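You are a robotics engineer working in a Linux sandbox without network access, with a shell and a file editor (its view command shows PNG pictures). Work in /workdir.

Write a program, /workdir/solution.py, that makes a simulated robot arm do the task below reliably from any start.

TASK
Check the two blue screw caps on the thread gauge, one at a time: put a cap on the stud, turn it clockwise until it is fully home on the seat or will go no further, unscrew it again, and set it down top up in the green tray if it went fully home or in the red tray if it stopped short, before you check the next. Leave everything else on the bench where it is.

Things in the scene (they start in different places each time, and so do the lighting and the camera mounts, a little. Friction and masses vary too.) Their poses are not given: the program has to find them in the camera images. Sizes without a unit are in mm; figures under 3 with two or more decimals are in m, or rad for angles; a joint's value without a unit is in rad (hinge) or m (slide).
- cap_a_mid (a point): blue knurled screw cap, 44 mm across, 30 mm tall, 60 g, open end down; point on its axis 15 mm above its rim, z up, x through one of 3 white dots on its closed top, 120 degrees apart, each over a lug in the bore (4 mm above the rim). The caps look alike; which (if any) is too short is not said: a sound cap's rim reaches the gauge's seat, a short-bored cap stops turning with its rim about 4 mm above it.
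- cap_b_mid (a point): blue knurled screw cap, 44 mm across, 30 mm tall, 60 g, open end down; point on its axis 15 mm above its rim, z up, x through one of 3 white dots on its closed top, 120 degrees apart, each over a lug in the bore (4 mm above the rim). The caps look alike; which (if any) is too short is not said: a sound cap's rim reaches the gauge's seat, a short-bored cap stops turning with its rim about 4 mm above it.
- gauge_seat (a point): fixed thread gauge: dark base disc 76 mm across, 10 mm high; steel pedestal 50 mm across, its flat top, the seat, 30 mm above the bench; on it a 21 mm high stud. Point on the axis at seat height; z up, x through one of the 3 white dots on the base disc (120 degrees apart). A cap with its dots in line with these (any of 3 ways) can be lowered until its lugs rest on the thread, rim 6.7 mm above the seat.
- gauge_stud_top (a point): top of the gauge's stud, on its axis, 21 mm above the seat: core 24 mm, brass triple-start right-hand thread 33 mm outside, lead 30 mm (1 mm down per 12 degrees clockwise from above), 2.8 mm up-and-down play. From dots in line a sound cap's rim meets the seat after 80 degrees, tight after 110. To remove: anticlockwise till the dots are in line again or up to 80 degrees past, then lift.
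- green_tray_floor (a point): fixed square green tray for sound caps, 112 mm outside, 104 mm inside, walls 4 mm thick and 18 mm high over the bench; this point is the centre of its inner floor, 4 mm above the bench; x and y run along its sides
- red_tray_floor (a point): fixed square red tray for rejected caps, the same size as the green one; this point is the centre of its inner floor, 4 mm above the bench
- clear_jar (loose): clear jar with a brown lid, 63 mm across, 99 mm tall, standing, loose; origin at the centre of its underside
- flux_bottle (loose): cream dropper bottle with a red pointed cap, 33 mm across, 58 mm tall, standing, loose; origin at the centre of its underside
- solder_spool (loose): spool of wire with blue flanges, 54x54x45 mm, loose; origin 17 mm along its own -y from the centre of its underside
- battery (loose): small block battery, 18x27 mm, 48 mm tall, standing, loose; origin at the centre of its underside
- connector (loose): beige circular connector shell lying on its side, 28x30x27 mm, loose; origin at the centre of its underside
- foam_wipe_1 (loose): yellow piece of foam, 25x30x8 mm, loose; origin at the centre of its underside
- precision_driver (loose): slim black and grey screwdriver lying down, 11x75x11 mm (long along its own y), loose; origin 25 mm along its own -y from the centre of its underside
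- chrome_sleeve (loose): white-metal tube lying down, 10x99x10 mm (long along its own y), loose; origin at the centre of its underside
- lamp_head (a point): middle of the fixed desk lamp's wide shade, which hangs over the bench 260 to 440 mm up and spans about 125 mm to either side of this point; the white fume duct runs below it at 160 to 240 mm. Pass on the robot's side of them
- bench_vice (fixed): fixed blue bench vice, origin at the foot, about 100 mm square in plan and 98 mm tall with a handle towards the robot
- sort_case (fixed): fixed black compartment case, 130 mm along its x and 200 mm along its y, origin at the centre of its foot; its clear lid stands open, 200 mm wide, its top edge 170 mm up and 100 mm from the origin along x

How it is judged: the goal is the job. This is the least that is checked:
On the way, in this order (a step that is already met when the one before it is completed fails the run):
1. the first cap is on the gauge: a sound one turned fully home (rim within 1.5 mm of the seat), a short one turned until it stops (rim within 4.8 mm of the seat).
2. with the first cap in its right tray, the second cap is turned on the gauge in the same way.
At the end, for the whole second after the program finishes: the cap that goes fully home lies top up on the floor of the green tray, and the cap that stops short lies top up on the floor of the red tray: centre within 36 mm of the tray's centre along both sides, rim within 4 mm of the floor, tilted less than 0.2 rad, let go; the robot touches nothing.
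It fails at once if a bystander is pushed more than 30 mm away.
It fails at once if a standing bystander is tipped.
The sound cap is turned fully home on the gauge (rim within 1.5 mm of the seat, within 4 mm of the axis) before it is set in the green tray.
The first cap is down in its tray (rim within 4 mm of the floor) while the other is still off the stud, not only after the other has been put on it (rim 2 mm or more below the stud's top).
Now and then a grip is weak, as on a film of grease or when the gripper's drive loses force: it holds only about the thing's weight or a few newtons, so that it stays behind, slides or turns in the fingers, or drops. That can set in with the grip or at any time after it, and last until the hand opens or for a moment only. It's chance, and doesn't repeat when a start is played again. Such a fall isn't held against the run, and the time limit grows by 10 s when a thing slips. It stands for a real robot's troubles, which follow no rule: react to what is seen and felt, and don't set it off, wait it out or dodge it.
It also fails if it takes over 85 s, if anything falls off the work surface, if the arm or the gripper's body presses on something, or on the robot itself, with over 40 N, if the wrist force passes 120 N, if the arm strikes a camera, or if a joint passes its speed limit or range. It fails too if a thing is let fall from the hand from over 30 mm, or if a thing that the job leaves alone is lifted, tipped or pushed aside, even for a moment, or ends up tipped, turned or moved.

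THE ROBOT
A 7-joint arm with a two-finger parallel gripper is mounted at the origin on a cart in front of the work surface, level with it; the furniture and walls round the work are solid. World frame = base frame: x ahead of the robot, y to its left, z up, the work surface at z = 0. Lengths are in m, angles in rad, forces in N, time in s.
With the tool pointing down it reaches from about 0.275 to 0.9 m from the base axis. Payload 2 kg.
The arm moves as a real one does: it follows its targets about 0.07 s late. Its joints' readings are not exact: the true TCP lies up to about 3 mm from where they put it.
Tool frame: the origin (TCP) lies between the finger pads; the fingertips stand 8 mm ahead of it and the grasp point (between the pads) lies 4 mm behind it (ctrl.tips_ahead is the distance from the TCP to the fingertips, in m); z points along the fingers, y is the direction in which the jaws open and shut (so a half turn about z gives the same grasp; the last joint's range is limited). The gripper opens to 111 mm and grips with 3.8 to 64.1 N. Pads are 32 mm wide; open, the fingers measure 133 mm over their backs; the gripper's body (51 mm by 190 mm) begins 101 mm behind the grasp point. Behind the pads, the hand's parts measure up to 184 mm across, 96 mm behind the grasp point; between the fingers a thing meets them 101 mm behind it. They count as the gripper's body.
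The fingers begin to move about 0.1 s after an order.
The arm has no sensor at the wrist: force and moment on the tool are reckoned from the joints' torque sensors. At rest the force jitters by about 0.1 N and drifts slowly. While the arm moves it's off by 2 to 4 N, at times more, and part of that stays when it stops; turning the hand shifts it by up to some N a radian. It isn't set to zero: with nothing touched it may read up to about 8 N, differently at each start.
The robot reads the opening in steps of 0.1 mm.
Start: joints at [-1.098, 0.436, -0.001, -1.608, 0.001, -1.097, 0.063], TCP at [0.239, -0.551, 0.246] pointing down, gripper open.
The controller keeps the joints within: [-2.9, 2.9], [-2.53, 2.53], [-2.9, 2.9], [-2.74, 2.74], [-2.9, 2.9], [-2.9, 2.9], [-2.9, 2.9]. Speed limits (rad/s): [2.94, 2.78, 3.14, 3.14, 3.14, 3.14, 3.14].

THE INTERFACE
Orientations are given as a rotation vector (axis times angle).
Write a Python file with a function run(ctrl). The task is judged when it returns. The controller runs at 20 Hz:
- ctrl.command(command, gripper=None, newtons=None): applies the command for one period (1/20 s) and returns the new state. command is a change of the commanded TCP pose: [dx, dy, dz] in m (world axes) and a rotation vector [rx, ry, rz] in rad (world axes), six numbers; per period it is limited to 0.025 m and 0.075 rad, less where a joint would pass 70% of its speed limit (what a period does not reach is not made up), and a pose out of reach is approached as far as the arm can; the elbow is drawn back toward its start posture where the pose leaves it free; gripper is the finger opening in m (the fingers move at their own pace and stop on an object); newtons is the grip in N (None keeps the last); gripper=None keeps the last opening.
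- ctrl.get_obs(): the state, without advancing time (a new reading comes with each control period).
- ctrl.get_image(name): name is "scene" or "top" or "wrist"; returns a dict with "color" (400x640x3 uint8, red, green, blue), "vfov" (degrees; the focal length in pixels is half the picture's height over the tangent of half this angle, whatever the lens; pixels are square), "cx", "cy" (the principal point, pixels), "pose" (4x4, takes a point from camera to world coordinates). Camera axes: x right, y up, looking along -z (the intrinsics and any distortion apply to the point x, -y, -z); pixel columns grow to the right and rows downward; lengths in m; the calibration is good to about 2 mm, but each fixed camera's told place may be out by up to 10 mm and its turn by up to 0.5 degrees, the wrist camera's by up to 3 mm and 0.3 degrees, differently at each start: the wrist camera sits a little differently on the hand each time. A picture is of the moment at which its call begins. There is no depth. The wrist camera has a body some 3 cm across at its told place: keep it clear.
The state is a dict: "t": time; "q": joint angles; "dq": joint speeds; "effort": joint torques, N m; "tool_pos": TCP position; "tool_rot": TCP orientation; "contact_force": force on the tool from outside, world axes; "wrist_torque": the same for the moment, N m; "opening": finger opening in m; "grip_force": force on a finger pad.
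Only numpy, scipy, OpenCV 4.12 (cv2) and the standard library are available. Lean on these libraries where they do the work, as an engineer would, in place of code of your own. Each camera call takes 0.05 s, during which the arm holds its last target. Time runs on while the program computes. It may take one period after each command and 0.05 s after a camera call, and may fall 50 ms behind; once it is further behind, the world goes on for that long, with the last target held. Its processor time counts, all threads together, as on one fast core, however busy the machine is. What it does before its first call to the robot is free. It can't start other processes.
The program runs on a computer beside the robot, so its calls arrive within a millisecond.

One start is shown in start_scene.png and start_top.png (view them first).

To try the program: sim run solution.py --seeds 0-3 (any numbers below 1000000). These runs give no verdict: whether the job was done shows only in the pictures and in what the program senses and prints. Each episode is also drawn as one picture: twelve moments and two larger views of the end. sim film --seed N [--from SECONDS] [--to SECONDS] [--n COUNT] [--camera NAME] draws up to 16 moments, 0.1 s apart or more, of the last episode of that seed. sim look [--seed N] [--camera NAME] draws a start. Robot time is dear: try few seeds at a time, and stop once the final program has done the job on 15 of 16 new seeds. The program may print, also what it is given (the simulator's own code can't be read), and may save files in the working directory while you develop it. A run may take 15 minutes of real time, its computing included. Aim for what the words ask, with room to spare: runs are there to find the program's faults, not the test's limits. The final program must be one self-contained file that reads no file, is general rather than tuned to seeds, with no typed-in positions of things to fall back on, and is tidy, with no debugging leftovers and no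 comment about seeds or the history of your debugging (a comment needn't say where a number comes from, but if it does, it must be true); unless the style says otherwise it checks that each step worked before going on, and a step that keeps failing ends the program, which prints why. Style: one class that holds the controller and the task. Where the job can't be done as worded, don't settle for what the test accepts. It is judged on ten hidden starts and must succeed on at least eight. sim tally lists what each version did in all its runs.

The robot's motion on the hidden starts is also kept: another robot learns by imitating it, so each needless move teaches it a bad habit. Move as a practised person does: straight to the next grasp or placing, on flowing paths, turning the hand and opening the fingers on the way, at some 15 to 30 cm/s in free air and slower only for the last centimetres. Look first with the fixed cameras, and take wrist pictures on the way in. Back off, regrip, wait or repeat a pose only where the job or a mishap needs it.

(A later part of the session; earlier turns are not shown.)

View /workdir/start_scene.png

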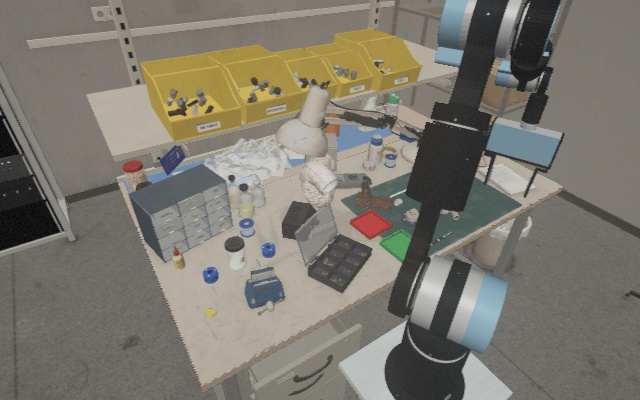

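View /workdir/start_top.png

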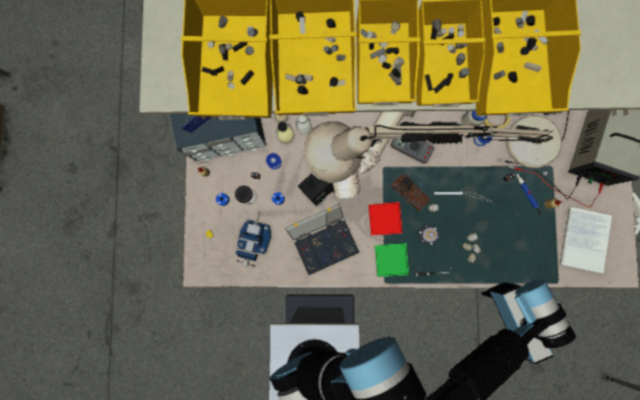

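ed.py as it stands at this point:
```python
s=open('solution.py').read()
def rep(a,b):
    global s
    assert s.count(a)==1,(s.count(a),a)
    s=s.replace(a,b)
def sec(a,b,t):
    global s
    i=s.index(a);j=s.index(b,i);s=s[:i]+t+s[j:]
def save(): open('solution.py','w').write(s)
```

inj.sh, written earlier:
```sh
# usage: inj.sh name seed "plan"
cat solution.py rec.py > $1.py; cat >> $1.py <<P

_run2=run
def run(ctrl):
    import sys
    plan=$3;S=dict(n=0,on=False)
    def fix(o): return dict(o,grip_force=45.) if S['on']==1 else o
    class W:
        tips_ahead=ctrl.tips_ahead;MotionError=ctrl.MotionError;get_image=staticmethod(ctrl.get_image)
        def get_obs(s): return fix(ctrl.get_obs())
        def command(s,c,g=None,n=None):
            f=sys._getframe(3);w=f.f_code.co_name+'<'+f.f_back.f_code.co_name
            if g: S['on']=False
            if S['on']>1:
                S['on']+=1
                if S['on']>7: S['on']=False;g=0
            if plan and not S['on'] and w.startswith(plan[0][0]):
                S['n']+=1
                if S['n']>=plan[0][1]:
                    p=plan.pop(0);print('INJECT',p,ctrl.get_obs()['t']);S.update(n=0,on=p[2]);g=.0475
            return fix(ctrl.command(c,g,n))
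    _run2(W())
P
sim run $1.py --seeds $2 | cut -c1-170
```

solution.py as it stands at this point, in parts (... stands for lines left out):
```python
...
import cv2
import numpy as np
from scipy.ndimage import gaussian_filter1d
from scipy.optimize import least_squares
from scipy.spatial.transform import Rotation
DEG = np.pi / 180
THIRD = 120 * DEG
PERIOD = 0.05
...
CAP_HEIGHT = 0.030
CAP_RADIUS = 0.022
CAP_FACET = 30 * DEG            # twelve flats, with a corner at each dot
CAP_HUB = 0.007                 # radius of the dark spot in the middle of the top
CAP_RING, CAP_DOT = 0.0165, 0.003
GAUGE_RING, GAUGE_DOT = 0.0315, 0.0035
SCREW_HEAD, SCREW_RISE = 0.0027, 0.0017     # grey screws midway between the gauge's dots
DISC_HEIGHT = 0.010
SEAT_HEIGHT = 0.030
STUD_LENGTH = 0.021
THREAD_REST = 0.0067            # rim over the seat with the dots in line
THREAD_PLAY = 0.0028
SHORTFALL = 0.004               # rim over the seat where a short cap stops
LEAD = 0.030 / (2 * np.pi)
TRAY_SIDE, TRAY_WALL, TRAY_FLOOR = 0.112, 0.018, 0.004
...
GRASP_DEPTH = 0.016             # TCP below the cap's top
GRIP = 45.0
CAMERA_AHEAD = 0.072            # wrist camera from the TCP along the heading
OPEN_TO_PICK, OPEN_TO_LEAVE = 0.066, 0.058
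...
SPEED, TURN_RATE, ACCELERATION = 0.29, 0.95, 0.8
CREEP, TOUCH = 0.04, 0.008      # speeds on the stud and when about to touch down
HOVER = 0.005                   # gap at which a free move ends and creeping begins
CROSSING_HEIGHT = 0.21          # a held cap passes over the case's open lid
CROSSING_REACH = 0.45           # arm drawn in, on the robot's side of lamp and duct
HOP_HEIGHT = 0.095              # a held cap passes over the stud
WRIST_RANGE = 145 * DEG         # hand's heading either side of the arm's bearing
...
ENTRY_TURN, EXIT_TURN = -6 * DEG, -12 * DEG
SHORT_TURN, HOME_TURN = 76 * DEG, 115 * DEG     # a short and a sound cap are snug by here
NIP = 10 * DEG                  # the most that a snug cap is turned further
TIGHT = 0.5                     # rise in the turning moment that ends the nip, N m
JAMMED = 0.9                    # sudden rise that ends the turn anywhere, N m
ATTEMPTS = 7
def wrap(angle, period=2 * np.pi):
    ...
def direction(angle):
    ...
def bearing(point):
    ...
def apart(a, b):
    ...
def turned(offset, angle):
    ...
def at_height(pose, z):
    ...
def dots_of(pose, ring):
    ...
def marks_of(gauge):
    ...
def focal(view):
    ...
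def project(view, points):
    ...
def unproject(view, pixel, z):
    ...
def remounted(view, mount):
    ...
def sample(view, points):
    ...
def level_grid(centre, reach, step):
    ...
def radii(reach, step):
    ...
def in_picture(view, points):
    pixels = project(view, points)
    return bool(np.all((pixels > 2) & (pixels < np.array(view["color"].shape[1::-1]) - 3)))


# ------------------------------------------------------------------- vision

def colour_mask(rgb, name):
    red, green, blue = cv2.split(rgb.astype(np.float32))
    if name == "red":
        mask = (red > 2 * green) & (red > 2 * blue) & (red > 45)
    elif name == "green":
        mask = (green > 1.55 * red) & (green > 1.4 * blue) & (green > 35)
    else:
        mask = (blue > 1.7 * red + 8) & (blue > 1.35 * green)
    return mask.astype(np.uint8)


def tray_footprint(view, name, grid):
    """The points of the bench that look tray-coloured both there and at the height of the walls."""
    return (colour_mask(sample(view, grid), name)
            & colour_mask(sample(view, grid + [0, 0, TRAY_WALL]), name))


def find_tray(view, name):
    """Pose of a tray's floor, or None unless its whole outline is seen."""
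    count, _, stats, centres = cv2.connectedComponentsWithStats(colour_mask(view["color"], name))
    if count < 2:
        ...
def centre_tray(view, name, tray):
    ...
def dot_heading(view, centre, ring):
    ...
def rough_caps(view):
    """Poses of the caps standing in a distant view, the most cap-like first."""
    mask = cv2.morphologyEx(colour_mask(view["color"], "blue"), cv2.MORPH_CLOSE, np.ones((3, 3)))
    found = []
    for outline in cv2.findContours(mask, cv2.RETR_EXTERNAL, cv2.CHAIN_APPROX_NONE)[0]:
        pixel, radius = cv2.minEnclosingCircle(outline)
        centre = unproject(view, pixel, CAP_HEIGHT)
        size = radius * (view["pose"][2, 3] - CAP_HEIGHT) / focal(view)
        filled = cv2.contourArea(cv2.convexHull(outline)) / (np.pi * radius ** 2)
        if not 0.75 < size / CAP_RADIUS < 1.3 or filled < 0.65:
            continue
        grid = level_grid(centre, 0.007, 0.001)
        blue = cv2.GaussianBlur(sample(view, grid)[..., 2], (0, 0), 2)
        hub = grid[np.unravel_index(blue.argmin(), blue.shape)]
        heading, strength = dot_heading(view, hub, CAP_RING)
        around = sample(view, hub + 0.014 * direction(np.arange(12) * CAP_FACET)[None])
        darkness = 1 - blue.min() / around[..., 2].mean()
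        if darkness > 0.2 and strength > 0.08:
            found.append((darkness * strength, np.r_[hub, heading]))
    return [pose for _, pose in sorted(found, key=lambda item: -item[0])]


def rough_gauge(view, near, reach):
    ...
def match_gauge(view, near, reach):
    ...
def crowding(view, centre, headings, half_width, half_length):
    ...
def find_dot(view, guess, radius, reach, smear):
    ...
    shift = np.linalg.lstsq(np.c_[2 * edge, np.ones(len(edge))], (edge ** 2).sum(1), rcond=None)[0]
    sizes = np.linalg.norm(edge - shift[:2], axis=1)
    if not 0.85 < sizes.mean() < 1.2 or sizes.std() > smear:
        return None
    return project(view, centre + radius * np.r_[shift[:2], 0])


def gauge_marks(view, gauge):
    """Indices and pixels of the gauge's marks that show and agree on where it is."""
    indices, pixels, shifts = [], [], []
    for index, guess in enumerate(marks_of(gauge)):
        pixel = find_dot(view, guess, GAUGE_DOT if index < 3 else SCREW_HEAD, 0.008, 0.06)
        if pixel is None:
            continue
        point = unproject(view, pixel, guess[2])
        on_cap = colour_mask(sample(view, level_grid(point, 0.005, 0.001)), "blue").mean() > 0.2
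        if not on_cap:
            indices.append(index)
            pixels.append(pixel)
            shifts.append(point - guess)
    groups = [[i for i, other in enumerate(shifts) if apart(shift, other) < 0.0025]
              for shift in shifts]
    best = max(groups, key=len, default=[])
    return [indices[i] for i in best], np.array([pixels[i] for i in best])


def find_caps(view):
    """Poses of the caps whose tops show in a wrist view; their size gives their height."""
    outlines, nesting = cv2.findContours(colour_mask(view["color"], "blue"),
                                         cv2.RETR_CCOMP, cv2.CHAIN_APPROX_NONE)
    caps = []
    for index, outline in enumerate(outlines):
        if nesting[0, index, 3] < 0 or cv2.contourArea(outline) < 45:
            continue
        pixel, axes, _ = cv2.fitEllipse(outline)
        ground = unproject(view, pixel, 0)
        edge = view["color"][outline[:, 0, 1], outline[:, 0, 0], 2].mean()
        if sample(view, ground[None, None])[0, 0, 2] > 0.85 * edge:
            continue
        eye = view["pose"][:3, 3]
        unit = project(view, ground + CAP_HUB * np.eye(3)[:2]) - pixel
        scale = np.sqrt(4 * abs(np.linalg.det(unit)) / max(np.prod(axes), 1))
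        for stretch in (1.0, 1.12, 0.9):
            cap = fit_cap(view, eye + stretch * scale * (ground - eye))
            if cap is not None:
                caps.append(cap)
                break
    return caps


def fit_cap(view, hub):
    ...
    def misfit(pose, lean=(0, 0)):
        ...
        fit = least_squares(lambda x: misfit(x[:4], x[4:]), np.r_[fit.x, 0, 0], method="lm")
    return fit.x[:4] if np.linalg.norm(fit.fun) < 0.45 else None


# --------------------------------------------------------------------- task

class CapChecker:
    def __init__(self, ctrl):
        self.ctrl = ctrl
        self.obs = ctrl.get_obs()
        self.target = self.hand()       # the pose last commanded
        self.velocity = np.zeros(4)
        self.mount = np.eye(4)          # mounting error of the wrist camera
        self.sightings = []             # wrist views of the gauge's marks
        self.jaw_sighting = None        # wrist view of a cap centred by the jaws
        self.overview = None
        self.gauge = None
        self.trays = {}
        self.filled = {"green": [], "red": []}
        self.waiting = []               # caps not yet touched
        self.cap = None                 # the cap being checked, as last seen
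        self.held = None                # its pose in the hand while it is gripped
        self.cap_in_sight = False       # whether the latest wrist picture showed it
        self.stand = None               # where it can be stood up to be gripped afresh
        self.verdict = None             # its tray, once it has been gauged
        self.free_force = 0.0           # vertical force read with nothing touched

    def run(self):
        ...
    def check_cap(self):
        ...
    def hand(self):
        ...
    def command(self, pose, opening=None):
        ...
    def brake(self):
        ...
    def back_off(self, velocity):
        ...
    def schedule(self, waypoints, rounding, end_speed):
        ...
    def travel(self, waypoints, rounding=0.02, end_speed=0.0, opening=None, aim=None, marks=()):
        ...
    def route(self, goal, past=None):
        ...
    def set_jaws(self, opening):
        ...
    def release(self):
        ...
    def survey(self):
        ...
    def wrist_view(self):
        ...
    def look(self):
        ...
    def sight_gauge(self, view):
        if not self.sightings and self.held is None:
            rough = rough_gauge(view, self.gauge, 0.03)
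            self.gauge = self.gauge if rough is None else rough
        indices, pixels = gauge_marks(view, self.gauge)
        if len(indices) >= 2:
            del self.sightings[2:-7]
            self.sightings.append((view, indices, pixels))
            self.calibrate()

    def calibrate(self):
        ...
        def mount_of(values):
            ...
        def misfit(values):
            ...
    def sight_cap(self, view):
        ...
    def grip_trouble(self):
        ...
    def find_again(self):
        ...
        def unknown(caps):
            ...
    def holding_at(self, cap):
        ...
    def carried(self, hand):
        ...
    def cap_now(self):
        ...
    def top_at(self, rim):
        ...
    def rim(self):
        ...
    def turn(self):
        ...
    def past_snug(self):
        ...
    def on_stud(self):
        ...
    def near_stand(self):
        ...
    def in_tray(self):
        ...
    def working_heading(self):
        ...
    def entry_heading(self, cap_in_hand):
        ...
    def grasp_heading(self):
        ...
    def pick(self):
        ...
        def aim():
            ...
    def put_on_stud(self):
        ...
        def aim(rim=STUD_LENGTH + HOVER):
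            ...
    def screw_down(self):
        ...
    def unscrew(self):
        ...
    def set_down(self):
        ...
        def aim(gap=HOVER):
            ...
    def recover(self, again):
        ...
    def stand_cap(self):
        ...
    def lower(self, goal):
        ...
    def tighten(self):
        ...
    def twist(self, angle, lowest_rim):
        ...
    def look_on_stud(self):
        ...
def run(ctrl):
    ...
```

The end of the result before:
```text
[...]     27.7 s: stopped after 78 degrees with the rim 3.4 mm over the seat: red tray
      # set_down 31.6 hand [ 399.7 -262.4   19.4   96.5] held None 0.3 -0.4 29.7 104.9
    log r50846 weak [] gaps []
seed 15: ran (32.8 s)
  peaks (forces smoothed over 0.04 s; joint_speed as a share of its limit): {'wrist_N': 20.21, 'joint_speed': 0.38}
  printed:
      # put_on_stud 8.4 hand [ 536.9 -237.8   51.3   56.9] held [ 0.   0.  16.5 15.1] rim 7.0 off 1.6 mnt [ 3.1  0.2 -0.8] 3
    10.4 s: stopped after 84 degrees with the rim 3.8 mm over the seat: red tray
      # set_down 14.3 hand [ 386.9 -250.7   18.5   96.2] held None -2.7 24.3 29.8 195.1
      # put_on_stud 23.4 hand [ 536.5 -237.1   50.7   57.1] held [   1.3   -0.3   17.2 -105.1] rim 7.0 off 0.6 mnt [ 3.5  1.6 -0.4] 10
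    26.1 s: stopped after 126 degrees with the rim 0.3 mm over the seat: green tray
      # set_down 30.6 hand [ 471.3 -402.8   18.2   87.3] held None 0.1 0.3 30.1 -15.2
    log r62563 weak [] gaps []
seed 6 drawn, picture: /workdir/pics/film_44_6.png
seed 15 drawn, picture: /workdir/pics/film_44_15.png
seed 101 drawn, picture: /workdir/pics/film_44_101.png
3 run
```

```bash
cd /workdir; sim run solution.py --seeds 200-207 | grep -v "printed:"
```

```text
seed 200: ran (33.8 s)
  peaks (forces smoothed over 0.04 s; joint_speed as a share of its limit): {'wrist_N': 24.11, 'joint_speed': 0.38}
    10.9 s: stopped after 87 degrees with the rim 4.0 mm over the seat: red tray
    27.1 s: stopped after 120 degrees with the rim 0.8 mm over the seat: green tray
seed 201: ran (33.05 s)
  peaks (forces smoothed over 0.04 s; joint_speed as a share of its limit): {'wrist_N': 22.59, 'joint_speed': 0.38}
    10.4 s: stopped after 84 degrees with the rim 3.5 mm over the seat: red tray
    26.2 s: stopped after 126 degrees with the rim -0.7 mm over the seat: green tray
seed 202: ran (34.25 s)
  peaks (forces smoothed over 0.04 s; joint_speed as a share of its limit): {'wrist_N': 28.21, 'joint_speed': 0.38}
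    11.7 s: stopped after 122 degrees with the rim -0.7 mm over the seat: green tray
    28.1 s: stopped after 84 degrees with the rim 3.1 mm over the seat: red tray
seed 203: ran (33.25 s)
  peaks (forces smoothed over 0.04 s; joint_speed as a share of its limit): {'wrist_N': 24.94, 'joint_speed': 0.4}
    10.2 s: stopped after 78 degrees with the rim 3.5 mm over the seat: red tray
    26.6 s: stopped after 126 degrees with the rim 0.2 mm over the seat: green tray
seed 204: ran (37.8 s)
  peaks (forces smoothed over 0.04 s; joint_speed as a share of its limit): {'wrist_N': 22.34, 'joint_speed': 0.37}
    11.2 s: stopped after 126 degrees with the rim -0.6 mm over the seat: green tray
    20.4 s: the grip is weak
    22.8 s: the grip is weak
    31.6 s: stopped after 86 degrees with the rim 3.2 mm over the seat: red tray
seed 205: ran (34.55 s)
  peaks (forces smoothed over 0.04 s; joint_speed as a share of its limit): {'wrist_N': 23.45, 'joint_speed': 0.38}
    11.1 s: stopped after 86 degrees with the rim 3.5 mm over the seat: red tray
    27.8 s: stopped after 126 degrees with the rim -0.2 mm over the seat: green tray
seed 206: ran (35.2 s)
  peaks (forces smoothed over 0.04 s; joint_speed as a share of its limit): {'wrist_N': 19.02, 'joint_speed': 0.37}
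    4.6 s: the grip is weak
    12.5 s: stopped after 78 degrees with the rim 4.1 mm over the seat: red tray
    28.6 s: stopped after 125 degrees with the rim 0.2 mm over the seat: green tray
seed 207: stopped at 26.60 s: the program stopped with an error, or used up its computing time (26.6 s)
  peaks (forces smoothed over 0.04 s; joint_speed as a share of its limit): {'wrist_N': 24.7, 'joint_speed': 0.38}
    Traceback (most recent call last):
      File "/workdir/solution.py", line 939, in run
        CapChecker(ctrl).run()
        ~~~~~~~~~~~~~~~~~~~~^^
      File "/workdir/solution.py", line 396, in run
        self.check_cap()
        ~~~~~~~~~~~~~~^^
      File "/workdir/solution.py", line 403, in check_cap
        trouble = self.pick() if self.held is None else None
                  ~~~~~~~~~^^
      File "/workdir/solution.py", line 739, in pick
        heading = self.grasp_heading()
      File "/workdir/solution.py", line 728, in grasp_heading
        room = (in_line < WRIST_RANGE) & (in_line - LAST_TURN > -WRIST_RANGE)
                                                    ^^^^^^^^^
    NameError: name 'LAST_TURN' is not defined. Did you mean: 'EXIT_TURN'?
    11.7 s: stopped after 126 degrees with the rim 0.2 mm over the seat: green tray
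    26.2 s: the grip is weak
seed 200 drawn, picture: /workdir/pics/film_52_200.png
seed 201 drawn, picture: /workdir/pics/film_52_201.png
seed 202 drawn, picture: /workdir/pics/film_52_202.png
seed 203 drawn, picture: /workdir/pics/film_52_203.png
seed 204 drawn, picture: /workdir/pics/film_52_204.png
seed 205 drawn, picture: /workdir/pics/film_52_205.png
seed 206 drawn, picture: /workdir/pics/film_52_206.png
seed 207 drawn, picture: /workdir/pics/film_52_207.png
8 run
```

```bash
cd /workdir; sed -i 's/in_line - LAST_TURN >/in_line - HOME_TURN - NIP >/' solution.py; python3 - <<'E'
import ast,dis,builtins,re,solution as S
src=open('solution.py').read()
def walk(c):
    yield c
    for k in c.co_consts:
        if hasattr(k,'co_code'): yield from walk(k)
g={i.argval for c in walk(compile(src,'s','exec')) for i in dis.get_instructions(c) if i.opname=='LOAD_GLOBAL'}
print('undefined',[n for n in g if not hasattr(S,n) and not hasattr(builtins,n)],'unused',[n for n in vars(S) if n not in g and n[0]!='_'])
init=src[src.index('def __init__'):src.index('    def run')]
print('attrs',{a for a in re.findall(r'self\.(\w+)',src) if not hasattr(S.CapChecker,a) and 'self.'+a+' =' not in init},'unused methods',[m for m in vars(S.CapChecker) if m[0]!='_' and '.'+m+'(' not in src])
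E
grep -n -i "dbg\|seed" solution.py; sh inj.sh ia 101 "[('twist<tighten',20,1),('twist<unscrew',3,1),('unscrew<',2,1),('twist<tighten',5,1),('twist<tighten',14,1)]" | grep -v "# put"
```

```text
undefined [] unused ['run']
attrs set() unused methods []
seed 101: ran (43.45 s)
  peaks (forces smoothed over 0.04 s; joint_speed as a share of its limit): {'wrist_N': 23.2, 'joint_speed': 0.39}
  printed:
      # pick 4.2 hand [586.6 145.2  14.9  48.5] held [  0.    0.2  15.6 -44.9] rim -30.2 off 572.4 mnt [-0.   0.2 -0.7] 1
    INJECT ('twist<tighten', 20, 1) 10.1
    10.9 s: the cap slipped in the fingers
      # pick 12.1 hand [ 484.2 -421.7   47.9  -27.7] held [ -0.3  -0.   16.6 -15.1] rim 4.1 off 0.5 mnt [0.4 2.4 0.1] 10
    12.8 s: stopped after 77 degrees with the rim 4.0 mm over the seat: red tray
    INJECT ('twist<unscrew', 3, 1) 12.9
    13.5 s: the cap slipped in the fingers
      # pick 14.6 hand [ 484.7 -421.8   47.9   -6.1] held [  1.   -0.   16.6 -45. ] rim 4.1 off 1.1 mnt [-0.1  2.9  0.3] 10
    INJECT ('unscrew<', 2, 1) 15.7
      # set_down 16.4 hand [ 485.2 -419.7   85.    70.3] held [ -5.1   0.8  -5.1 -59.9] -61.8 -177.0 61.6 96.5
    16.4 s: the cap is staying behind
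      # pick 17.6 hand [ 483.5 -421.8   50.5   84.9] held [ -5.2  -0.2  15.8 -75.4] rim 5.9 off 5.3 mnt [1.  2.6 0.1] 10
      # set_down 20.4 hand [ 541.6 -218.1   20.9   93.6] held None -1.4 26.7 29.4 104.5
      # pick 24.7 hand [577.5 351.   14.5  66.6] held [   0.5   -0.    15.7 -105.1] rim -30.4 off 778.7 mnt [0.9 2.6 0. ] 10
    INJECT ('twist<tighten', 5, 1) 30.45
    31.1 s: the cap slipped in the fingers
      # pick 32.2 hand [ 484.4 -421.7   47.5  -37.2] held [-3.3  0.3 15.9 14.8] rim 2.8 off 3.3 mnt [-0.4  2.2  0.1] 10
    INJECT ('twist<tighten', 14, 1) 33.0
    34.4 s: the cap slipped in the fingers
      # pick 35.5 hand [ 483.9 -421.9   44.4 -114. ] held [  0.   -0.1  15.9 164.9] rim -0.1 off 0.8 mnt [0.6 2.  0.1] 10
    36.6 s: stopped after 126 degrees with the rim -0.3 mm over the seat: green tray
      # set_down 41.3 hand [ 382.2 -254.1   18.5   -1.6] held None -0.1 -0.1 29.8 164.8
    log r07639 weak [] gaps [11.05, 13.65, 31.3, 34.55]
seed 101 drawn, picture: /workdir/pics/film_53_101.png
1 run
```

```bash
cd /workdir; sim run solution.py --seeds 300-307 | grep -v "printed:"
```

```text
seed 300: ran (33.4 s)
  peaks (forces smoothed over 0.04 s; joint_speed as a share of its limit): {'wrist_N': 23.12, 'joint_speed': 0.39}
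    10.4 s: stopped after 84 degrees with the rim 3.3 mm over the seat: red tray
    26.8 s: stopped after 126 degrees with the rim -0.6 mm over the seat: green tray
seed 301: ran (25.0 s)
  peaks (forces smoothed over 0.04 s; joint_speed as a share of its limit): {'wrist_N': 3.15, 'joint_speed': 0.23}
    4.0 s: the cap is not where it was seen
    7.0 s: the cap is not where it was seen
    9.9 s: the cap is not where it was seen
    12.9 s: the cap is not where it was seen
    15.9 s: the cap is not where it was seen
    18.9 s: the cap is not where it was seen
    21.9 s: the cap is not where it was seen
    Stopped: no success in 7 attempts: the cap is not where it was seen
seed 302: ran (33.6 s)
  peaks (forces smoothed over 0.04 s; joint_speed as a share of its limit): {'wrist_N': 23.34, 'joint_speed': 0.36}
    10.3 s: stopped after 80 degrees with the rim 3.1 mm over the seat: red tray
    26.9 s: stopped after 126 degrees with the rim -0.6 mm over the seat: green tray
seed 303: ran (33.35 s)
  peaks (forces smoothed over 0.04 s; joint_speed as a share of its limit): {'wrist_N': 23.83, 'joint_speed': 0.38}
    11.3 s: stopped after 116 degrees with the rim 0.2 mm over the seat: green tray
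    27.3 s: stopped after 78 degrees with the rim 4.2 mm over the seat: red tray
seed 304: ran (33.9 s)
  peaks (forces smoothed over 0.04 s; joint_speed as a share of its limit): {'wrist_N': 23.45, 'joint_speed': 0.36}
    11.3 s: stopped after 126 degrees with the rim -0.5 mm over the seat: green tray
    27.8 s: stopped after 86 degrees with the rim 3.2 mm over the seat: red tray
seed 305: ran (35.7 s)
  peaks (forces smoothed over 0.04 s; joint_speed as a share of its limit): {'wrist_N': 19.85, 'joint_speed': 0.36}
    4.6 s: the grip is weak
    13.8 s: stopped after 118 degrees with the rim -0.2 mm over the seat: green tray
    29.6 s: stopped after 80 degrees with the rim 3.4 mm over the seat: red tray
seed 306: ran (33.35 s)
  peaks (forces smoothed over 0.04 s; joint_speed as a share of its limit): {'wrist_N': 19.99, 'joint_speed': 0.39}
    10.4 s: stopped after 86 degrees with the rim 3.1 mm over the seat: red tray
    26.8 s: stopped after 126 degrees with the rim -0.6 mm over the seat: green tray
seed 307: ran (33.95 s)
  peaks (forces smoothed over 0.04 s; joint_speed as a share of its limit): {'wrist_N': 18.57, 'joint_speed': 0.38}
    11.1 s: stopped after 86 degrees with the rim 3.5 mm over the seat: red tray
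    27.3 s: stopped after 116 degrees with the rim -0.3 mm over the seat: green tray
seed 300 drawn, picture: /workdir/pics/film_61_300.png
seed 301 drawn, picture: /workdir/pics/film_61_301.png
seed 302 drawn, picture: /workdir/pics/film_61_302.png
seed 303 drawn, picture: /workdir/pics/film_61_303.png
seed 304 drawn, picture: /workdir/pics/film_61_304.png
seed 305 drawn, picture: /workdir/pics/film_61_305.png
seed 306 drawn, picture: /workdir/pics/film_61_306.png
seed 307 drawn, picture: /workdir/pics/film_61_307.png
8 run
```

```bash
cd /workdir; cat solution.py rec.py > one.py; echo "ATTEMPTS=1" >> one.py; sim run one.py --seeds 301 | tee o.txt; n=$(grep -o 'log r[0-9]*' o.txt | cut -c5-); python3 - <<E
from solution import *
import pickle
L,I=pickle.load(open('d/$n.pkl','rb'));A=[]
for k,o,v in I[2:6]:
    c=v['color'][150:300,250:400];m=colour_mask(c,'blue');A.append(np.vstack([c[...,::-1],np.dstack([m*255]*3)]));print(find_caps(v))
cv2.imwrite('o.png',cv2.resize(np.hstack(A),None,fx=3,fy=3,interpolation=0));print(c[70:140:4,78])
E
```

View /workdir/o.png

```text
seed 301: ran (7.0 s)
  peaks (forces smoothed over 0.04 s; joint_speed as a share of its limit): {'wrist_N': 3.15, 'joint_speed': 0.23}
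  printed:
      # pick 4.0 hand [627.9 128.   16.2  56.5] held None rim -30.0 off 458.9 mnt [ 0. -0.  0.] 1
    4.0 s: the cap is not where it was seen
    Stopped: no success in 1 attempts: the cap is not where it was seen
    log r22853 weak [] gaps [4.4]
seed 301 drawn, picture: /workdir/pics/film_62_301.png
1 run
[array([0.56580934, 0.3369722 , 0.03092456, 0.78601344])]
[array([0.56624989, 0.33639256, 0.03095008, 0.7873293 ])]
[array([0.56678522, 0.33578117, 0.03107434, 0.78596678])]
[]
[[ 76  74  79]
 [ 75  75  80]
 [ 79  79  82]
 [ 78  77  82]
 [ 77  77  79]
 [ 77  90 135]
 [ 78  91 134]
 [ 78  91 135]
 [ 77  91 133]
 [ 76  92 133]
 [145 137 124]
 [142 135 122]
 [139 132 119]
 [138 130 118]
 [145 138 123]
 [141 134 119]
 [140 134 119]
 [139 131 116]]
```

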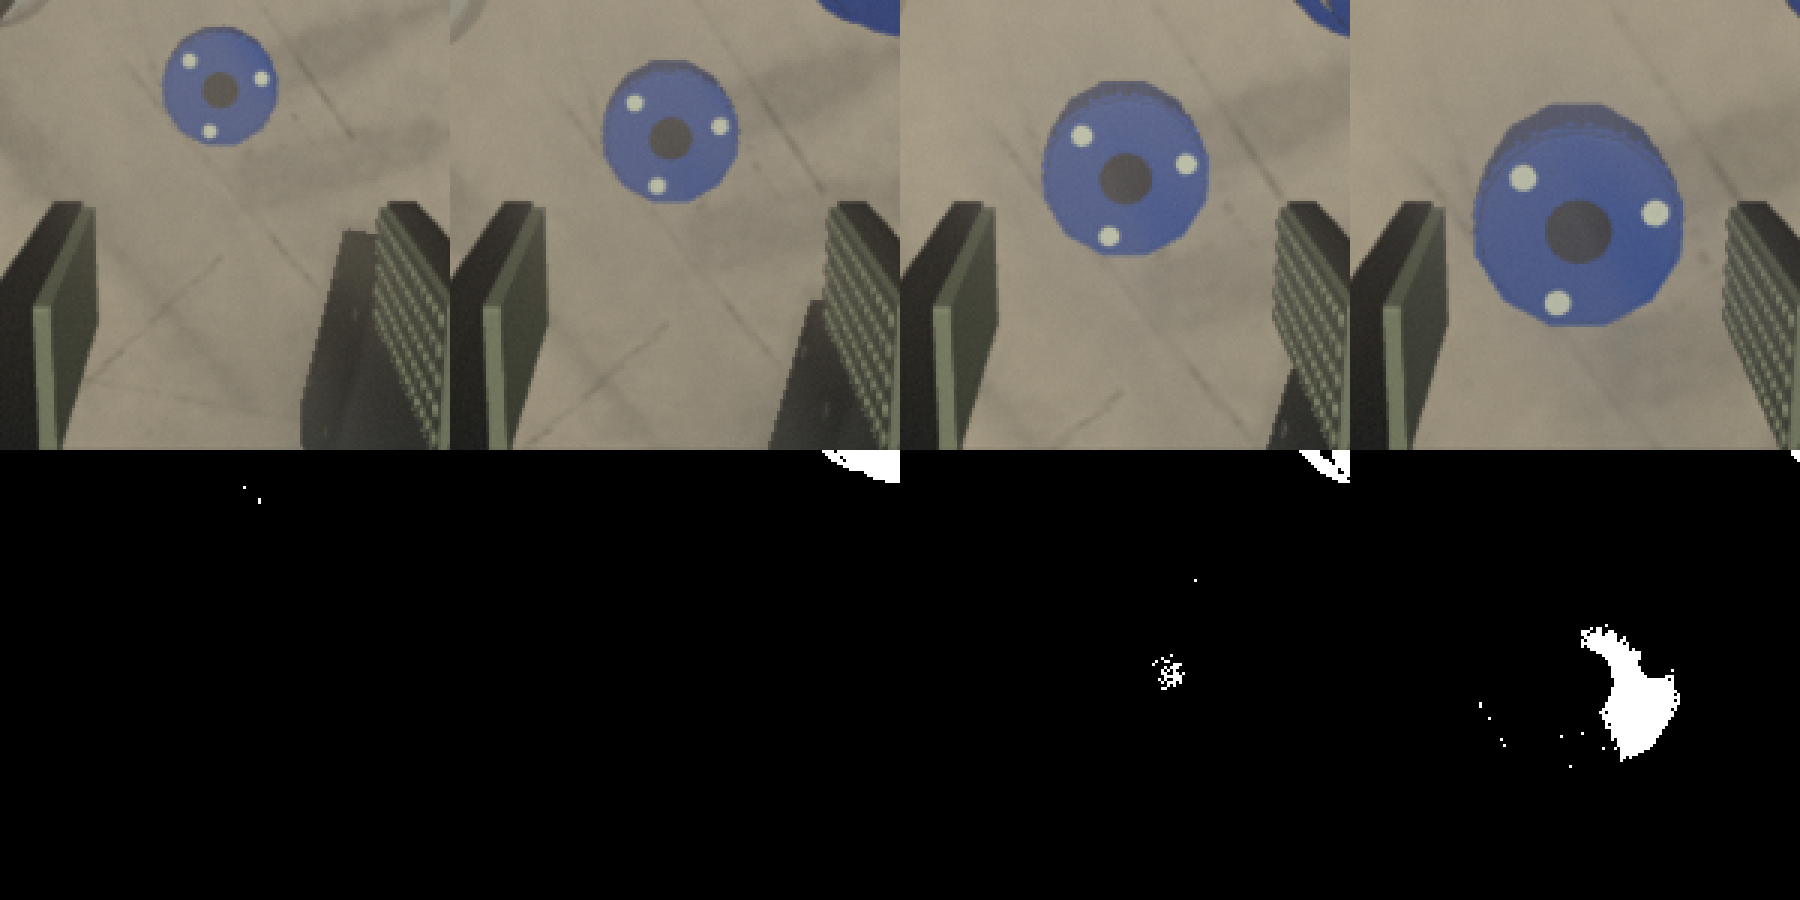

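```bash
cd /workdir; cp solution.py old.py; python3 - <<'E'
from ed import *
sec('def colour_mask','def tray_footprint','''def colour_mask(rgb, name):
    """Pixels of a colour, whether they are in shade or paled by haze on the lens."""
    red, green, blue = cv2.split(rgb.astype(np.float32))
    if name == "red":
        excess = red - np.maximum(green, blue)
        needed = np.clip(0.5 * red, 22, 70)
    elif name == "green":
        excess = green - np.maximum(red, blue)
        needed = np.clip(0.33 * green, 18, 35)
    else:
        excess = blue - np.maximum(red, green)
        needed = np.maximum(0.4 * cv2.dilate(cv2.blur(excess, (3, 3)), np.ones((15, 15))), 14)
    return np.uint8(excess > needed)


''')
rep('def gauge_marks(view, gauge):','def gauge_marks(view, gauge, cap):')
rep("marks that show and agree on where it is.","marks that show beside the cap and agree with each other.")
sec('''        if pixel is None:
            continue
        point =''','    groups =','''        if pixel is not None and apart(unproject(view, pixel, cap[2]), cap) > CAP_RADIUS:
            indices.append(index)
            pixels.append(pixel)
            shifts.append(unproject(view, pixel, guess[2]) - guess)
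''')
rep('gauge_marks(view, self.gauge)','gauge_marks(view, self.gauge, self.cap_now())')
rep('darkness > 0.2 and strength > 0.08','darkness > 0.12 and strength > 0.04')
rep('> 0.85 * edge','> 0.95 * edge')
save()
E
cat > t7.py <<'E'
import solution as S,old as O,pickle,glob,numpy as np,cv2,time
cv2.setNumThreads(1)
def haze(v,a):
    c=v['color'].astype(np.float32);return dict(v,color=np.uint8((1-a)*c+a*(.5*cv2.blur(c,(81,81))+.5*np.array([160,150,135]))))
logs=[pickle.load(open(f,'rb'))[1] for f in sorted(glob.glob('d/r*.pkl'))]
tops=[I[0][2] for I in logs]
for a in (0,.3,.5):
    bad=[];n=[];e=[]
    for i,v in enumerate(tops):
        h=haze(v,a);T=[S.find_tray(h,k) for k in('red','green')];T0=[O.find_tray(v,k) for k in('red','green')];C=S.rough_caps(h);C0=O.rough_caps(v);n.append(len(C))
        if any(t is None for t in T): bad.append((i,'tray'));continue
        e.append(max(S.apart(x,y) for x,y in zip(T,T0)))
        if len(C)<2 or max(min(S.apart(c,d) for d in C0) for c in C[:2])>.004: bad.append((i,'cap'))
        if S.apart(S.rough_gauge(h,np.mean(T,0),.24),O.rough_gauge(v,np.mean(T0,0),.24))>.004: bad.append((i,'gauge'))
    print('top',a,bad,n,max(e))
    miss=tot=extra=0;E=[];tm=[];g0=g1=0;te=[]
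    for I in logs:
        G=O.rough_gauge(I[0][2],np.r_[.46,-.3,0,0],.24);T0={k:O.find_tray(I[0][2],k) for k in('red','green')}
        for k,o,v in I[1::2]:
            if k!='wrist':continue
            h=haze(v,a);t=time.time();C=S.find_caps(h);tm.append(time.time()-t);C0=[c for c in O.find_caps(v) if S.apart(c,o['tool_pos'])<.04];C=[c for c in C if S.apart(c,o['tool_pos'])<.04]
            extra+=len(C)>len(C0)
            for c in C0:
                tot+=1
                if not C: miss+=1
                else: E.append((C[0]-c)[:3]*1e3)
                if S.apart(c,G)<.025 and c[2]<.1:
                    g=np.r_[c[:2],.01,G[3]];g0+=len(O.gauge_marks(v,g)[0])>1;g1+=len(S.gauge_marks(h,g,c)[0])>1
            x=S.Rotation.from_rotvec(o['tool_rot']).apply([1,0,0]);hd=np.r_[o['tool_pos'],S.bearing(x)]
            for k,t in T0.items():
                if S.apart(t,hd)<.05 and hd[2]<.11: te.append(1e3*S.apart(S.centre_tray(dict(h,hand=hd),k,t),O.centre_tray(dict(v,hand=hd),k,t)))
    print(' wrist miss',miss,'of',tot,'extra',extra,np.mean(E,0).round(2),np.abs(E).max(0).round(2),'t',np.percentile(tm,[50,100]).round(3),'gauge',g0,g1,'tray',np.percentile(te,[50,90,100]).round(1))
E
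python3 t7.py
```

```text
top 0 [] [2, 2, 2, 2, 2, 2, 2, 2, 2, 2, 2, 2, 2, 2, 2, 2, 2, 2, 2, 2] 0.0012250013373070552
 wrist miss 0 of 355 extra 3 [0. 0. 0.] [0.04 0.04 0.2 ] t [0.007 0.031] gauge 130 130 tray [0.1 0.2 1. ]
top 0.3 [] [2, 2, 2, 2, 2, 2, 2, 2, 2, 2, 2, 2, 2, 2, 2, 2, 2, 2, 2, 2] 0.0013901977898127676
 wrist miss 0 of 355 extra 3 [ 0.    0.   -0.01] [0.04 0.08 0.31] t [0.007 0.018] gauge 130 130 tray [0.3 0.9 3.7]
top 0.5 [(10, 'tray'), (12, 'tray'), (15, 'tray')] [2, 2, 2, 2, 2, 2, 2, 2, 2, 2, 2, 2, 2, 2, 2, 2, 2, 2, 2, 2] 0.0021204308958604726
 wrist miss 0 of 355 extra 2 [-0.    0.01 -0.02] [0.11 0.29 0.71] t [0.007 0.021] gauge 130 130 tray [ 0.8  5.4 15.5]
```

```bash
cd /workdir; awk 'length>100' solution.py; sim run solution.py --seeds 301,400-406 | grep -v "printed:"
```

```text
    """Indices and pixels of the gauge's marks that show beside the cap and agree with each other."""
seed 301: ran (33.2 s)
  peaks (forces smoothed over 0.04 s; joint_speed as a share of its limit): {'wrist_N': 22.61, 'joint_speed': 0.43}
    10.5 s: stopped after 86 degrees with the rim 3.4 mm over the seat: red tray
    26.6 s: stopped after 122 degrees with the rim -0.4 mm over the seat: green tray
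seed 400: ran (32.85 s)
  peaks (forces smoothed over 0.04 s; joint_speed as a share of its limit): {'wrist_N': 25.67, 'joint_speed': 0.38}
    11.1 s: stopped after 120 degrees with the rim -0.0 mm over the seat: green tray
    26.6 s: stopped after 83 degrees with the rim 3.5 mm over the seat: red tray
seed 401: ran (33.85 s)
  peaks (forces smoothed over 0.04 s; joint_speed as a share of its limit): {'wrist_N': 20.39, 'joint_speed': 0.41}
    10.7 s: stopped after 87 degrees with the rim 3.3 mm over the seat: red tray
    27.2 s: stopped after 126 degrees with the rim -0.7 mm over the seat: green tray
seed 402: ran (34.3 s)
  peaks (forces smoothed over 0.04 s; joint_speed as a share of its limit): {'wrist_N': 24.19, 'joint_speed': 0.38}
    11.0 s: stopped after 86 degrees with the rim 3.2 mm over the seat: red tray
    27.6 s: stopped after 126 degrees with the rim -0.5 mm over the seat: green tray
seed 403: ran (34.65 s)
  peaks (forces smoothed over 0.04 s; joint_speed as a share of its limit): {'wrist_N': 22.57, 'joint_speed': 0.38}
    11.1 s: stopped after 86 degrees with the rim 3.2 mm over the seat: red tray
    27.8 s: stopped after 126 degrees with the rim -0.5 mm over the seat: green tray
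seed 404: ran (33.45 s)
  peaks (forces smoothed over 0.04 s; joint_speed as a share of its limit): {'wrist_N': 23.92, 'joint_speed': 0.37}
    10.2 s: stopped after 83 degrees with the rim 3.3 mm over the seat: red tray
    26.9 s: stopped after 126 degrees with the rim -0.6 mm over the seat: green tray
seed 405: ran (32.9 s)
  peaks (forces smoothed over 0.04 s; joint_speed as a share of its limit): {'wrist_N': 24.93, 'joint_speed': 0.38}
    10.5 s: stopped after 78 degrees with the rim 4.6 mm over the seat: red tray
    26.3 s: stopped after 117 degrees with the rim 0.5 mm over the seat: green tray
seed 406: ran (32.55 s)
  peaks (forces smoothed over 0.04 s; joint_speed as a share of its limit): {'wrist_N': 24.29, 'joint_speed': 0.4}
    10.2 s: stopped after 87 degrees with the rim 4.6 mm over the seat: red tray
    25.8 s: stopped after 126 degrees with the rim 0.4 mm over the seat: green tray
seed 301 drawn, picture: /workdir/pics/film_70_301.png
seed 400 drawn, picture: /workdir/pics/film_70_400.png
seed 401 drawn, picture: /workdir/pics/film_70_401.png
seed 402 drawn, picture: /workdir/pics/film_70_402.png
seed 403 drawn, picture: /workdir/pics/film_70_403.png
seed 404 drawn, picture: /workdir/pics/film_70_404.png
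seed 405 drawn, picture: /workdir/pics/film_70_405.png
seed 406 drawn, picture: /workdir/pics/film_70_406.png
8 run
```

```bash
cd /workdir; sim run solution.py --seeds 407-415 | grep -v "printed:"
```

```text
seed 407: ran (33.65 s)
  peaks (forces smoothed over 0.04 s; joint_speed as a share of its limit): {'wrist_N': 21.69, 'joint_speed': 0.4}
    10.6 s: stopped after 84 degrees with the rim 3.4 mm over the seat: red tray
    27.1 s: stopped after 127 degrees with the rim -0.5 mm over the seat: green tray
seed 408: ran (33.95 s)
  peaks (forces smoothed over 0.04 s; joint_speed as a share of its limit): {'wrist_N': 26.37, 'joint_speed': 0.38}
    11.3 s: stopped after 126 degrees with the rim -0.5 mm over the seat: green tray
    27.6 s: stopped after 84 degrees with the rim 3.3 mm over the seat: red tray
seed 409: ran (35.15 s)
  peaks (forces smoothed over 0.04 s; joint_speed as a share of its limit): {'wrist_N': 22.53, 'joint_speed': 0.37}
    4.5 s: the grip is weak
    12.7 s: stopped after 86 degrees with the rim 3.2 mm over the seat: red tray
    28.5 s: stopped after 126 degrees with the rim -0.8 mm over the seat: green tray
seed 410: ran (34.4 s)
  peaks (forces smoothed over 0.04 s; joint_speed as a share of its limit): {'wrist_N': 19.7, 'joint_speed': 0.38}
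    11.8 s: stopped after 126 degrees with the rim -0.7 mm over the seat: green tray
    28.1 s: stopped after 86 degrees with the rim 3.3 mm over the seat: red tray
seed 411: ran (34.0 s)
  peaks (forces smoothed over 0.04 s; joint_speed as a share of its limit): {'wrist_N': 21.74, 'joint_speed': 0.38}
    11.8 s: stopped after 127 degrees with the rim 0.3 mm over the seat: green tray
    27.9 s: stopped after 80 degrees with the rim 4.1 mm over the seat: red tray
seed 412: ran (34.3 s)
  peaks (forces smoothed over 0.04 s; joint_speed as a share of its limit): {'wrist_N': 24.36, 'joint_speed': 0.38}
    11.1 s: stopped after 86 degrees with the rim 3.4 mm over the seat: red tray
    27.6 s: stopped after 127 degrees with the rim -0.9 mm over the seat: green tray
seed 413: ran (36.6 s)
  peaks (forces smoothed over 0.04 s; joint_speed as a share of its limit): {'wrist_N': 22.28, 'joint_speed': 0.38}
    4.7 s: the grip is weak
    14.2 s: stopped after 126 degrees with the rim -0.1 mm over the seat: green tray
    30.5 s: stopped after 78 degrees with the rim 3.3 mm over the seat: red tray
seed 414: ran (33.5 s)
  peaks (forces smoothed over 0.04 s; joint_speed as a share of its limit): {'wrist_N': 23.47, 'joint_speed': 0.37}
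    11.2 s: stopped after 124 degrees with the rim -0.5 mm over the seat: green tray
    27.4 s: stopped after 84 degrees with the rim 3.4 mm over the seat: red tray
seed 415: ran (34.05 s)
  peaks (forces smoothed over 0.04 s; joint_speed as a share of its limit): {'wrist_N': 24.34, 'joint_speed': 0.38}
    11.8 s: stopped after 126 degrees with the rim -0.5 mm over the seat: green tray
    27.9 s: stopped after 78 degrees with the rim 3.3 mm over the seat: red tray
seed 407 drawn, picture: /workdir/pics/film_79_407.png
seed 408 drawn, picture: /workdir/pics/film_79_408.png
seed 409 drawn, picture: /workdir/pics/film_79_409.png
seed 410 drawn, picture: /workdir/pics/film_79_410.png
seed 411 drawn, picture: /workdir/pics/film_79_411.png
seed 412 drawn, picture: /workdir/pics/film_79_412.png
seed 413 drawn, picture: /workdir/pics/film_79_413.png
seed 414 drawn, picture: /workdir/pics/film_79_414.png
seed 415 drawn, picture: /workdir/pics/film_79_415.png
9 run
```

```bash
cd /workdir; rm -f fl.txt; for s in $(seq 400 415); do sim film --seed $s --n 2 --camera scene | grep -o '/workdir.*png' >> fl.txt; done; python3 - <<'E'
import cv2,numpy as np
F=[cv2.imread(l.strip()) for l in open('fl.txt')];print(F[0].shape);cv2.imwrite('o2.png',F[0])
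E
sim tally | tail -n 12
```

View /workdir/o2.png

```text
(450, 1200, 3)
version 9, ib.py: 1 runs, on seeds 17; peak wrist force 3 N, highest fall 113 mm, largest shift of a thing to be left alone 0 mm
version 10, ic.py: 1 runs, on seeds 13; peak wrist force 3 N, highest fall 144 mm, largest shift of a thing to be left alone 0 mm
version 11, ia.py: 1 runs, on seeds 16; peak wrist force 22 N, highest fall 44 mm, largest shift of a thing to be left alone 0 mm
version 12, same.py: 2 runs, on seeds 9-10; peak wrist force 18 N, highest fall 0 mm, largest shift of a thing to be left alone 0 mm
version 13, solution.py: 8 runs, on seeds 100-107; peak wrist force 26 N, highest fall 0 mm, largest shift of a thing to be left alone 0 mm
version 14, dev.py: 1 runs, on seeds 101; peak wrist force 17 N, highest fall 0 mm, largest shift of a thing to be left alone 0 mm
version 15, dev.py: 3 runs, on seeds 6,15,101; peak wrist force 20 N, highest fall 0 mm, largest shift of a thing to be left alone 0 mm
version 16, solution.py: 8 runs, on seeds 200-207; peak wrist force 28 N, highest fall 0 mm, largest shift of a thing to be left alone 0 mm
version 17, ia.py: 1 runs, on seeds 101; peak wrist force 23 N, highest fall 0 mm, largest shift of a thing to be left alone 0 mm
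version 18, solution.py: 8 runs, on seeds 300-307; peak wrist force 24 N, highest fall 0 mm, largest shift of a thing to be left alone 0 mm
version 19, one.py: 1 runs, on seeds 301; peak wrist force 3 N, highest fall 0 mm, largest shift of a thing to be left alone 0 mm
version 20, solution.py as it stands: 17 runs, on seeds 301,400-415; peak wrist force 26 N, highest fall 0 mm, largest shift of a thing to be left alone 0 mm
```

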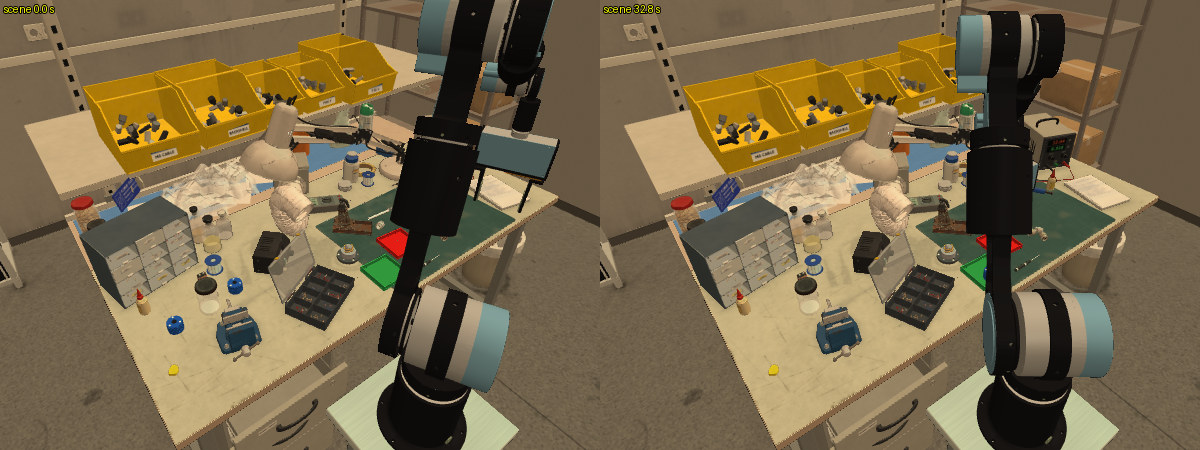

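```bash
cd /workdir; python3 - <<'E'
import cv2,numpy as np,glob
T=[]
for s in range(400,416):
    a=cv2.imread(glob.glob(f'pics/film_*_{s}.png')[0]);w=cv2.resize(a[675:1025,:600],(400,233));t=cv2.resize(a[840:1010,900:1070],(233,233));x=np.hstack([w,t]);cv2.putText(x,str(s),(5,225),0,.7,(0,255,255),2);T.append(x)
T+=[T[0]*0]*2;cv2.imwrite('o.png',np.vstack([np.hstack(T[i:i+3]) for i in range(0,18,3)]))
E
grep -n -i "open(\|dbg\|seed\|pickle" solution.py; sim tally | head -9
```

View /workdir/o.png

```text
versions 1-8: 27 runs
version 9, ib.py: 1 runs, on seeds 17; peak wrist force 3 N, highest fall 113 mm, largest shift of a thing to be left alone 0 mm
version 10, ic.py: 1 runs, on seeds 13; peak wrist force 3 N, highest fall 144 mm, largest shift of a thing to be left alone 0 mm
version 11, ia.py: 1 runs, on seeds 16; peak wrist force 22 N, highest fall 44 mm, largest shift of a thing to be left alone 0 mm
version 12, same.py: 2 runs, on seeds 9-10; peak wrist force 18 N, highest fall 0 mm, largest shift of a thing to be left alone 0 mm
version 13, solution.py: 8 runs, on seeds 100-107; peak wrist force 26 N, highest fall 0 mm, largest shift of a thing to be left alone 0 mm
version 14, dev.py: 1 runs, on seeds 101; peak wrist force 17 N, highest fall 0 mm, largest shift of a thing to be left alone 0 mm
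version 15, dev.py: 3 runs, on seeds 6,15,101; peak wrist force 20 N, highest fall 0 mm, largest shift of a thing to be left alone 0 mm
version 16, solution.py: 8 runs, on seeds 200-207; peak wrist force 28 N, highest fall 0 mm, largest shift of a thing to be left alone 0 mm
```

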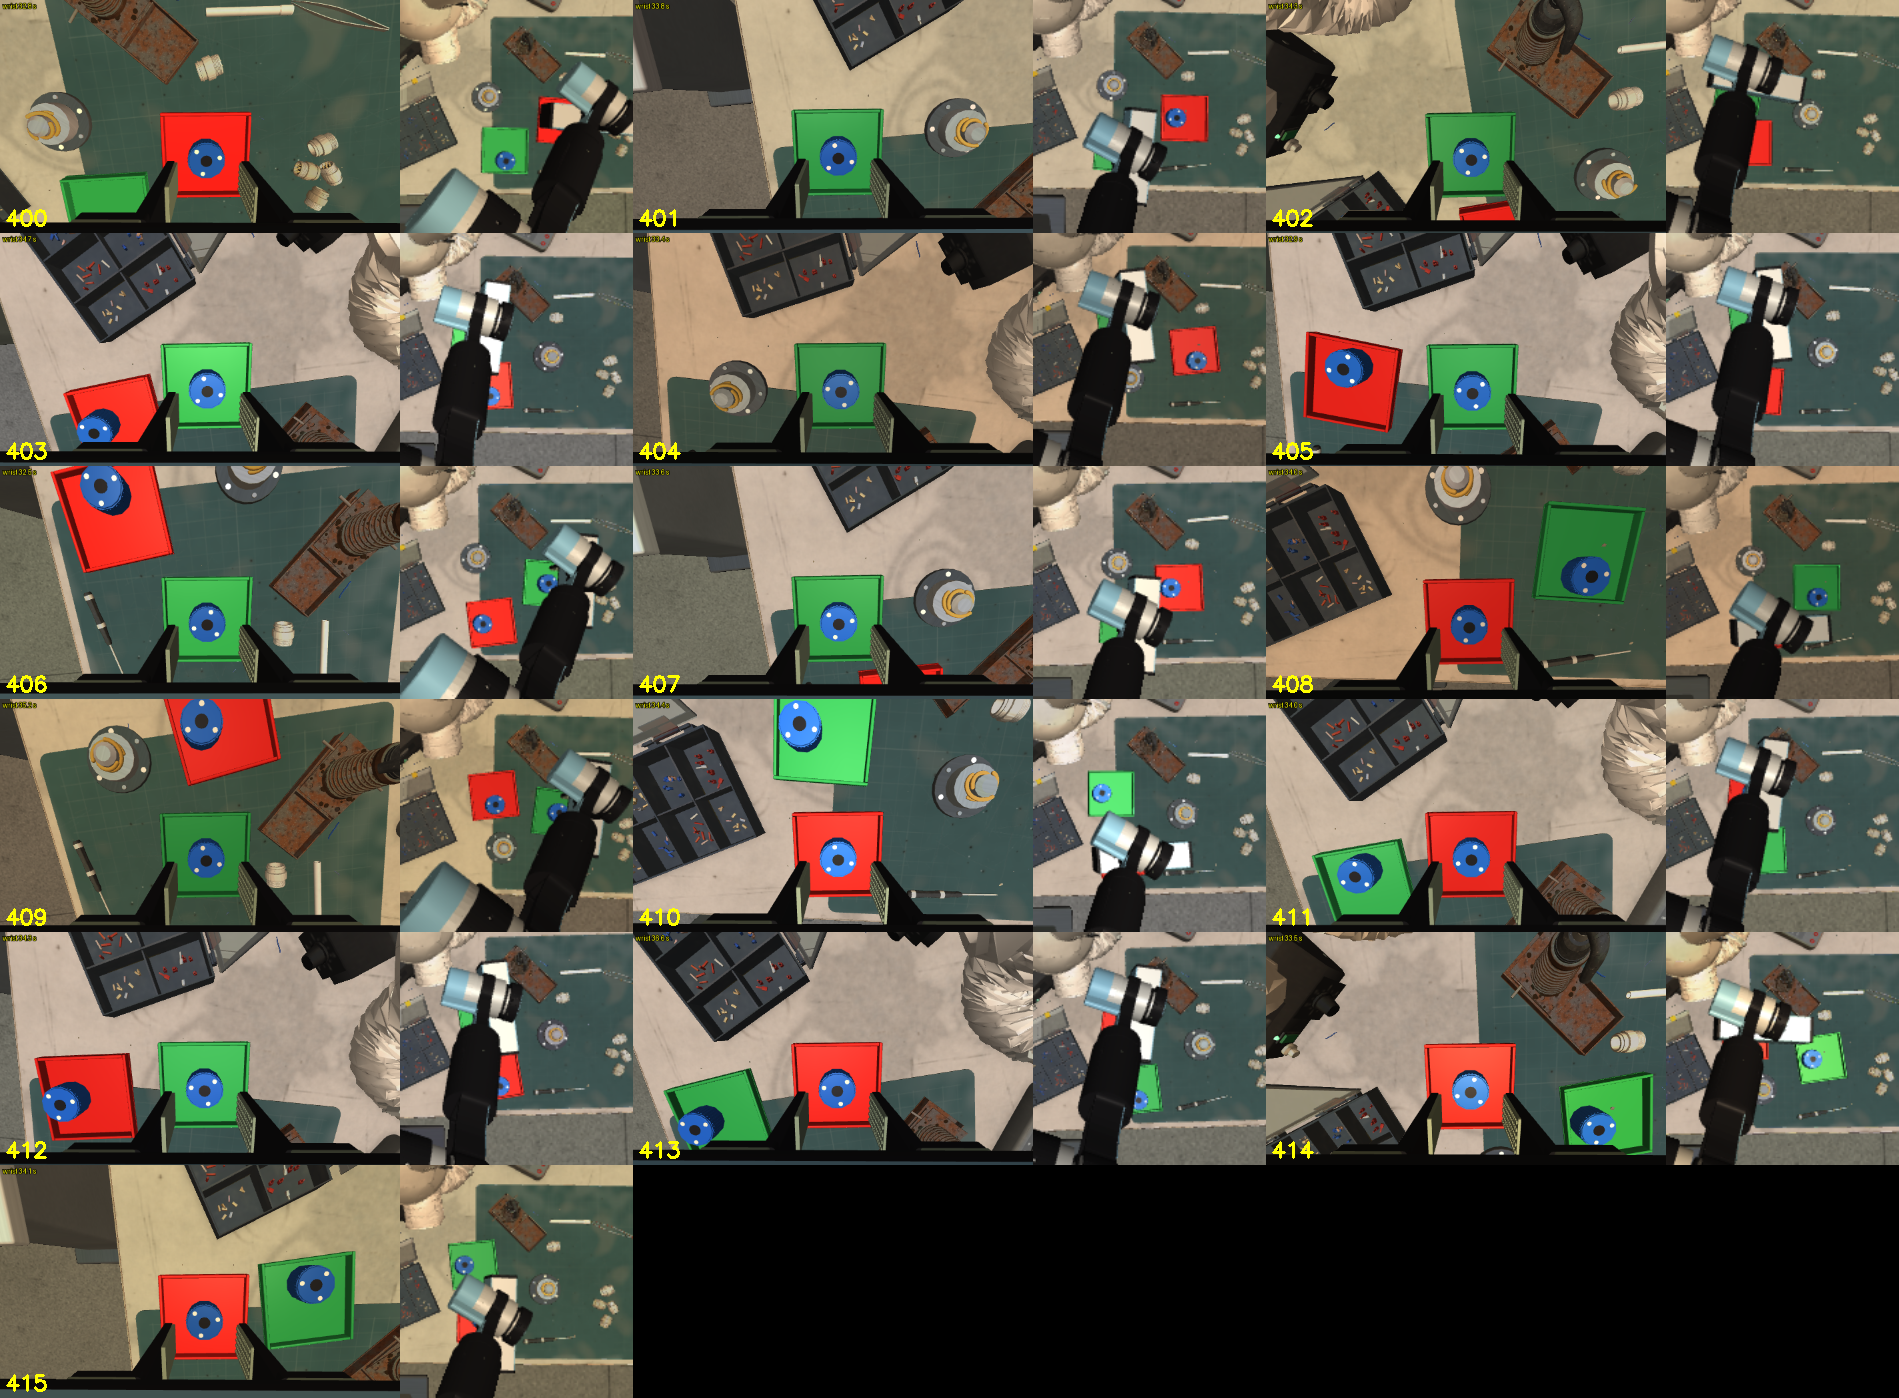

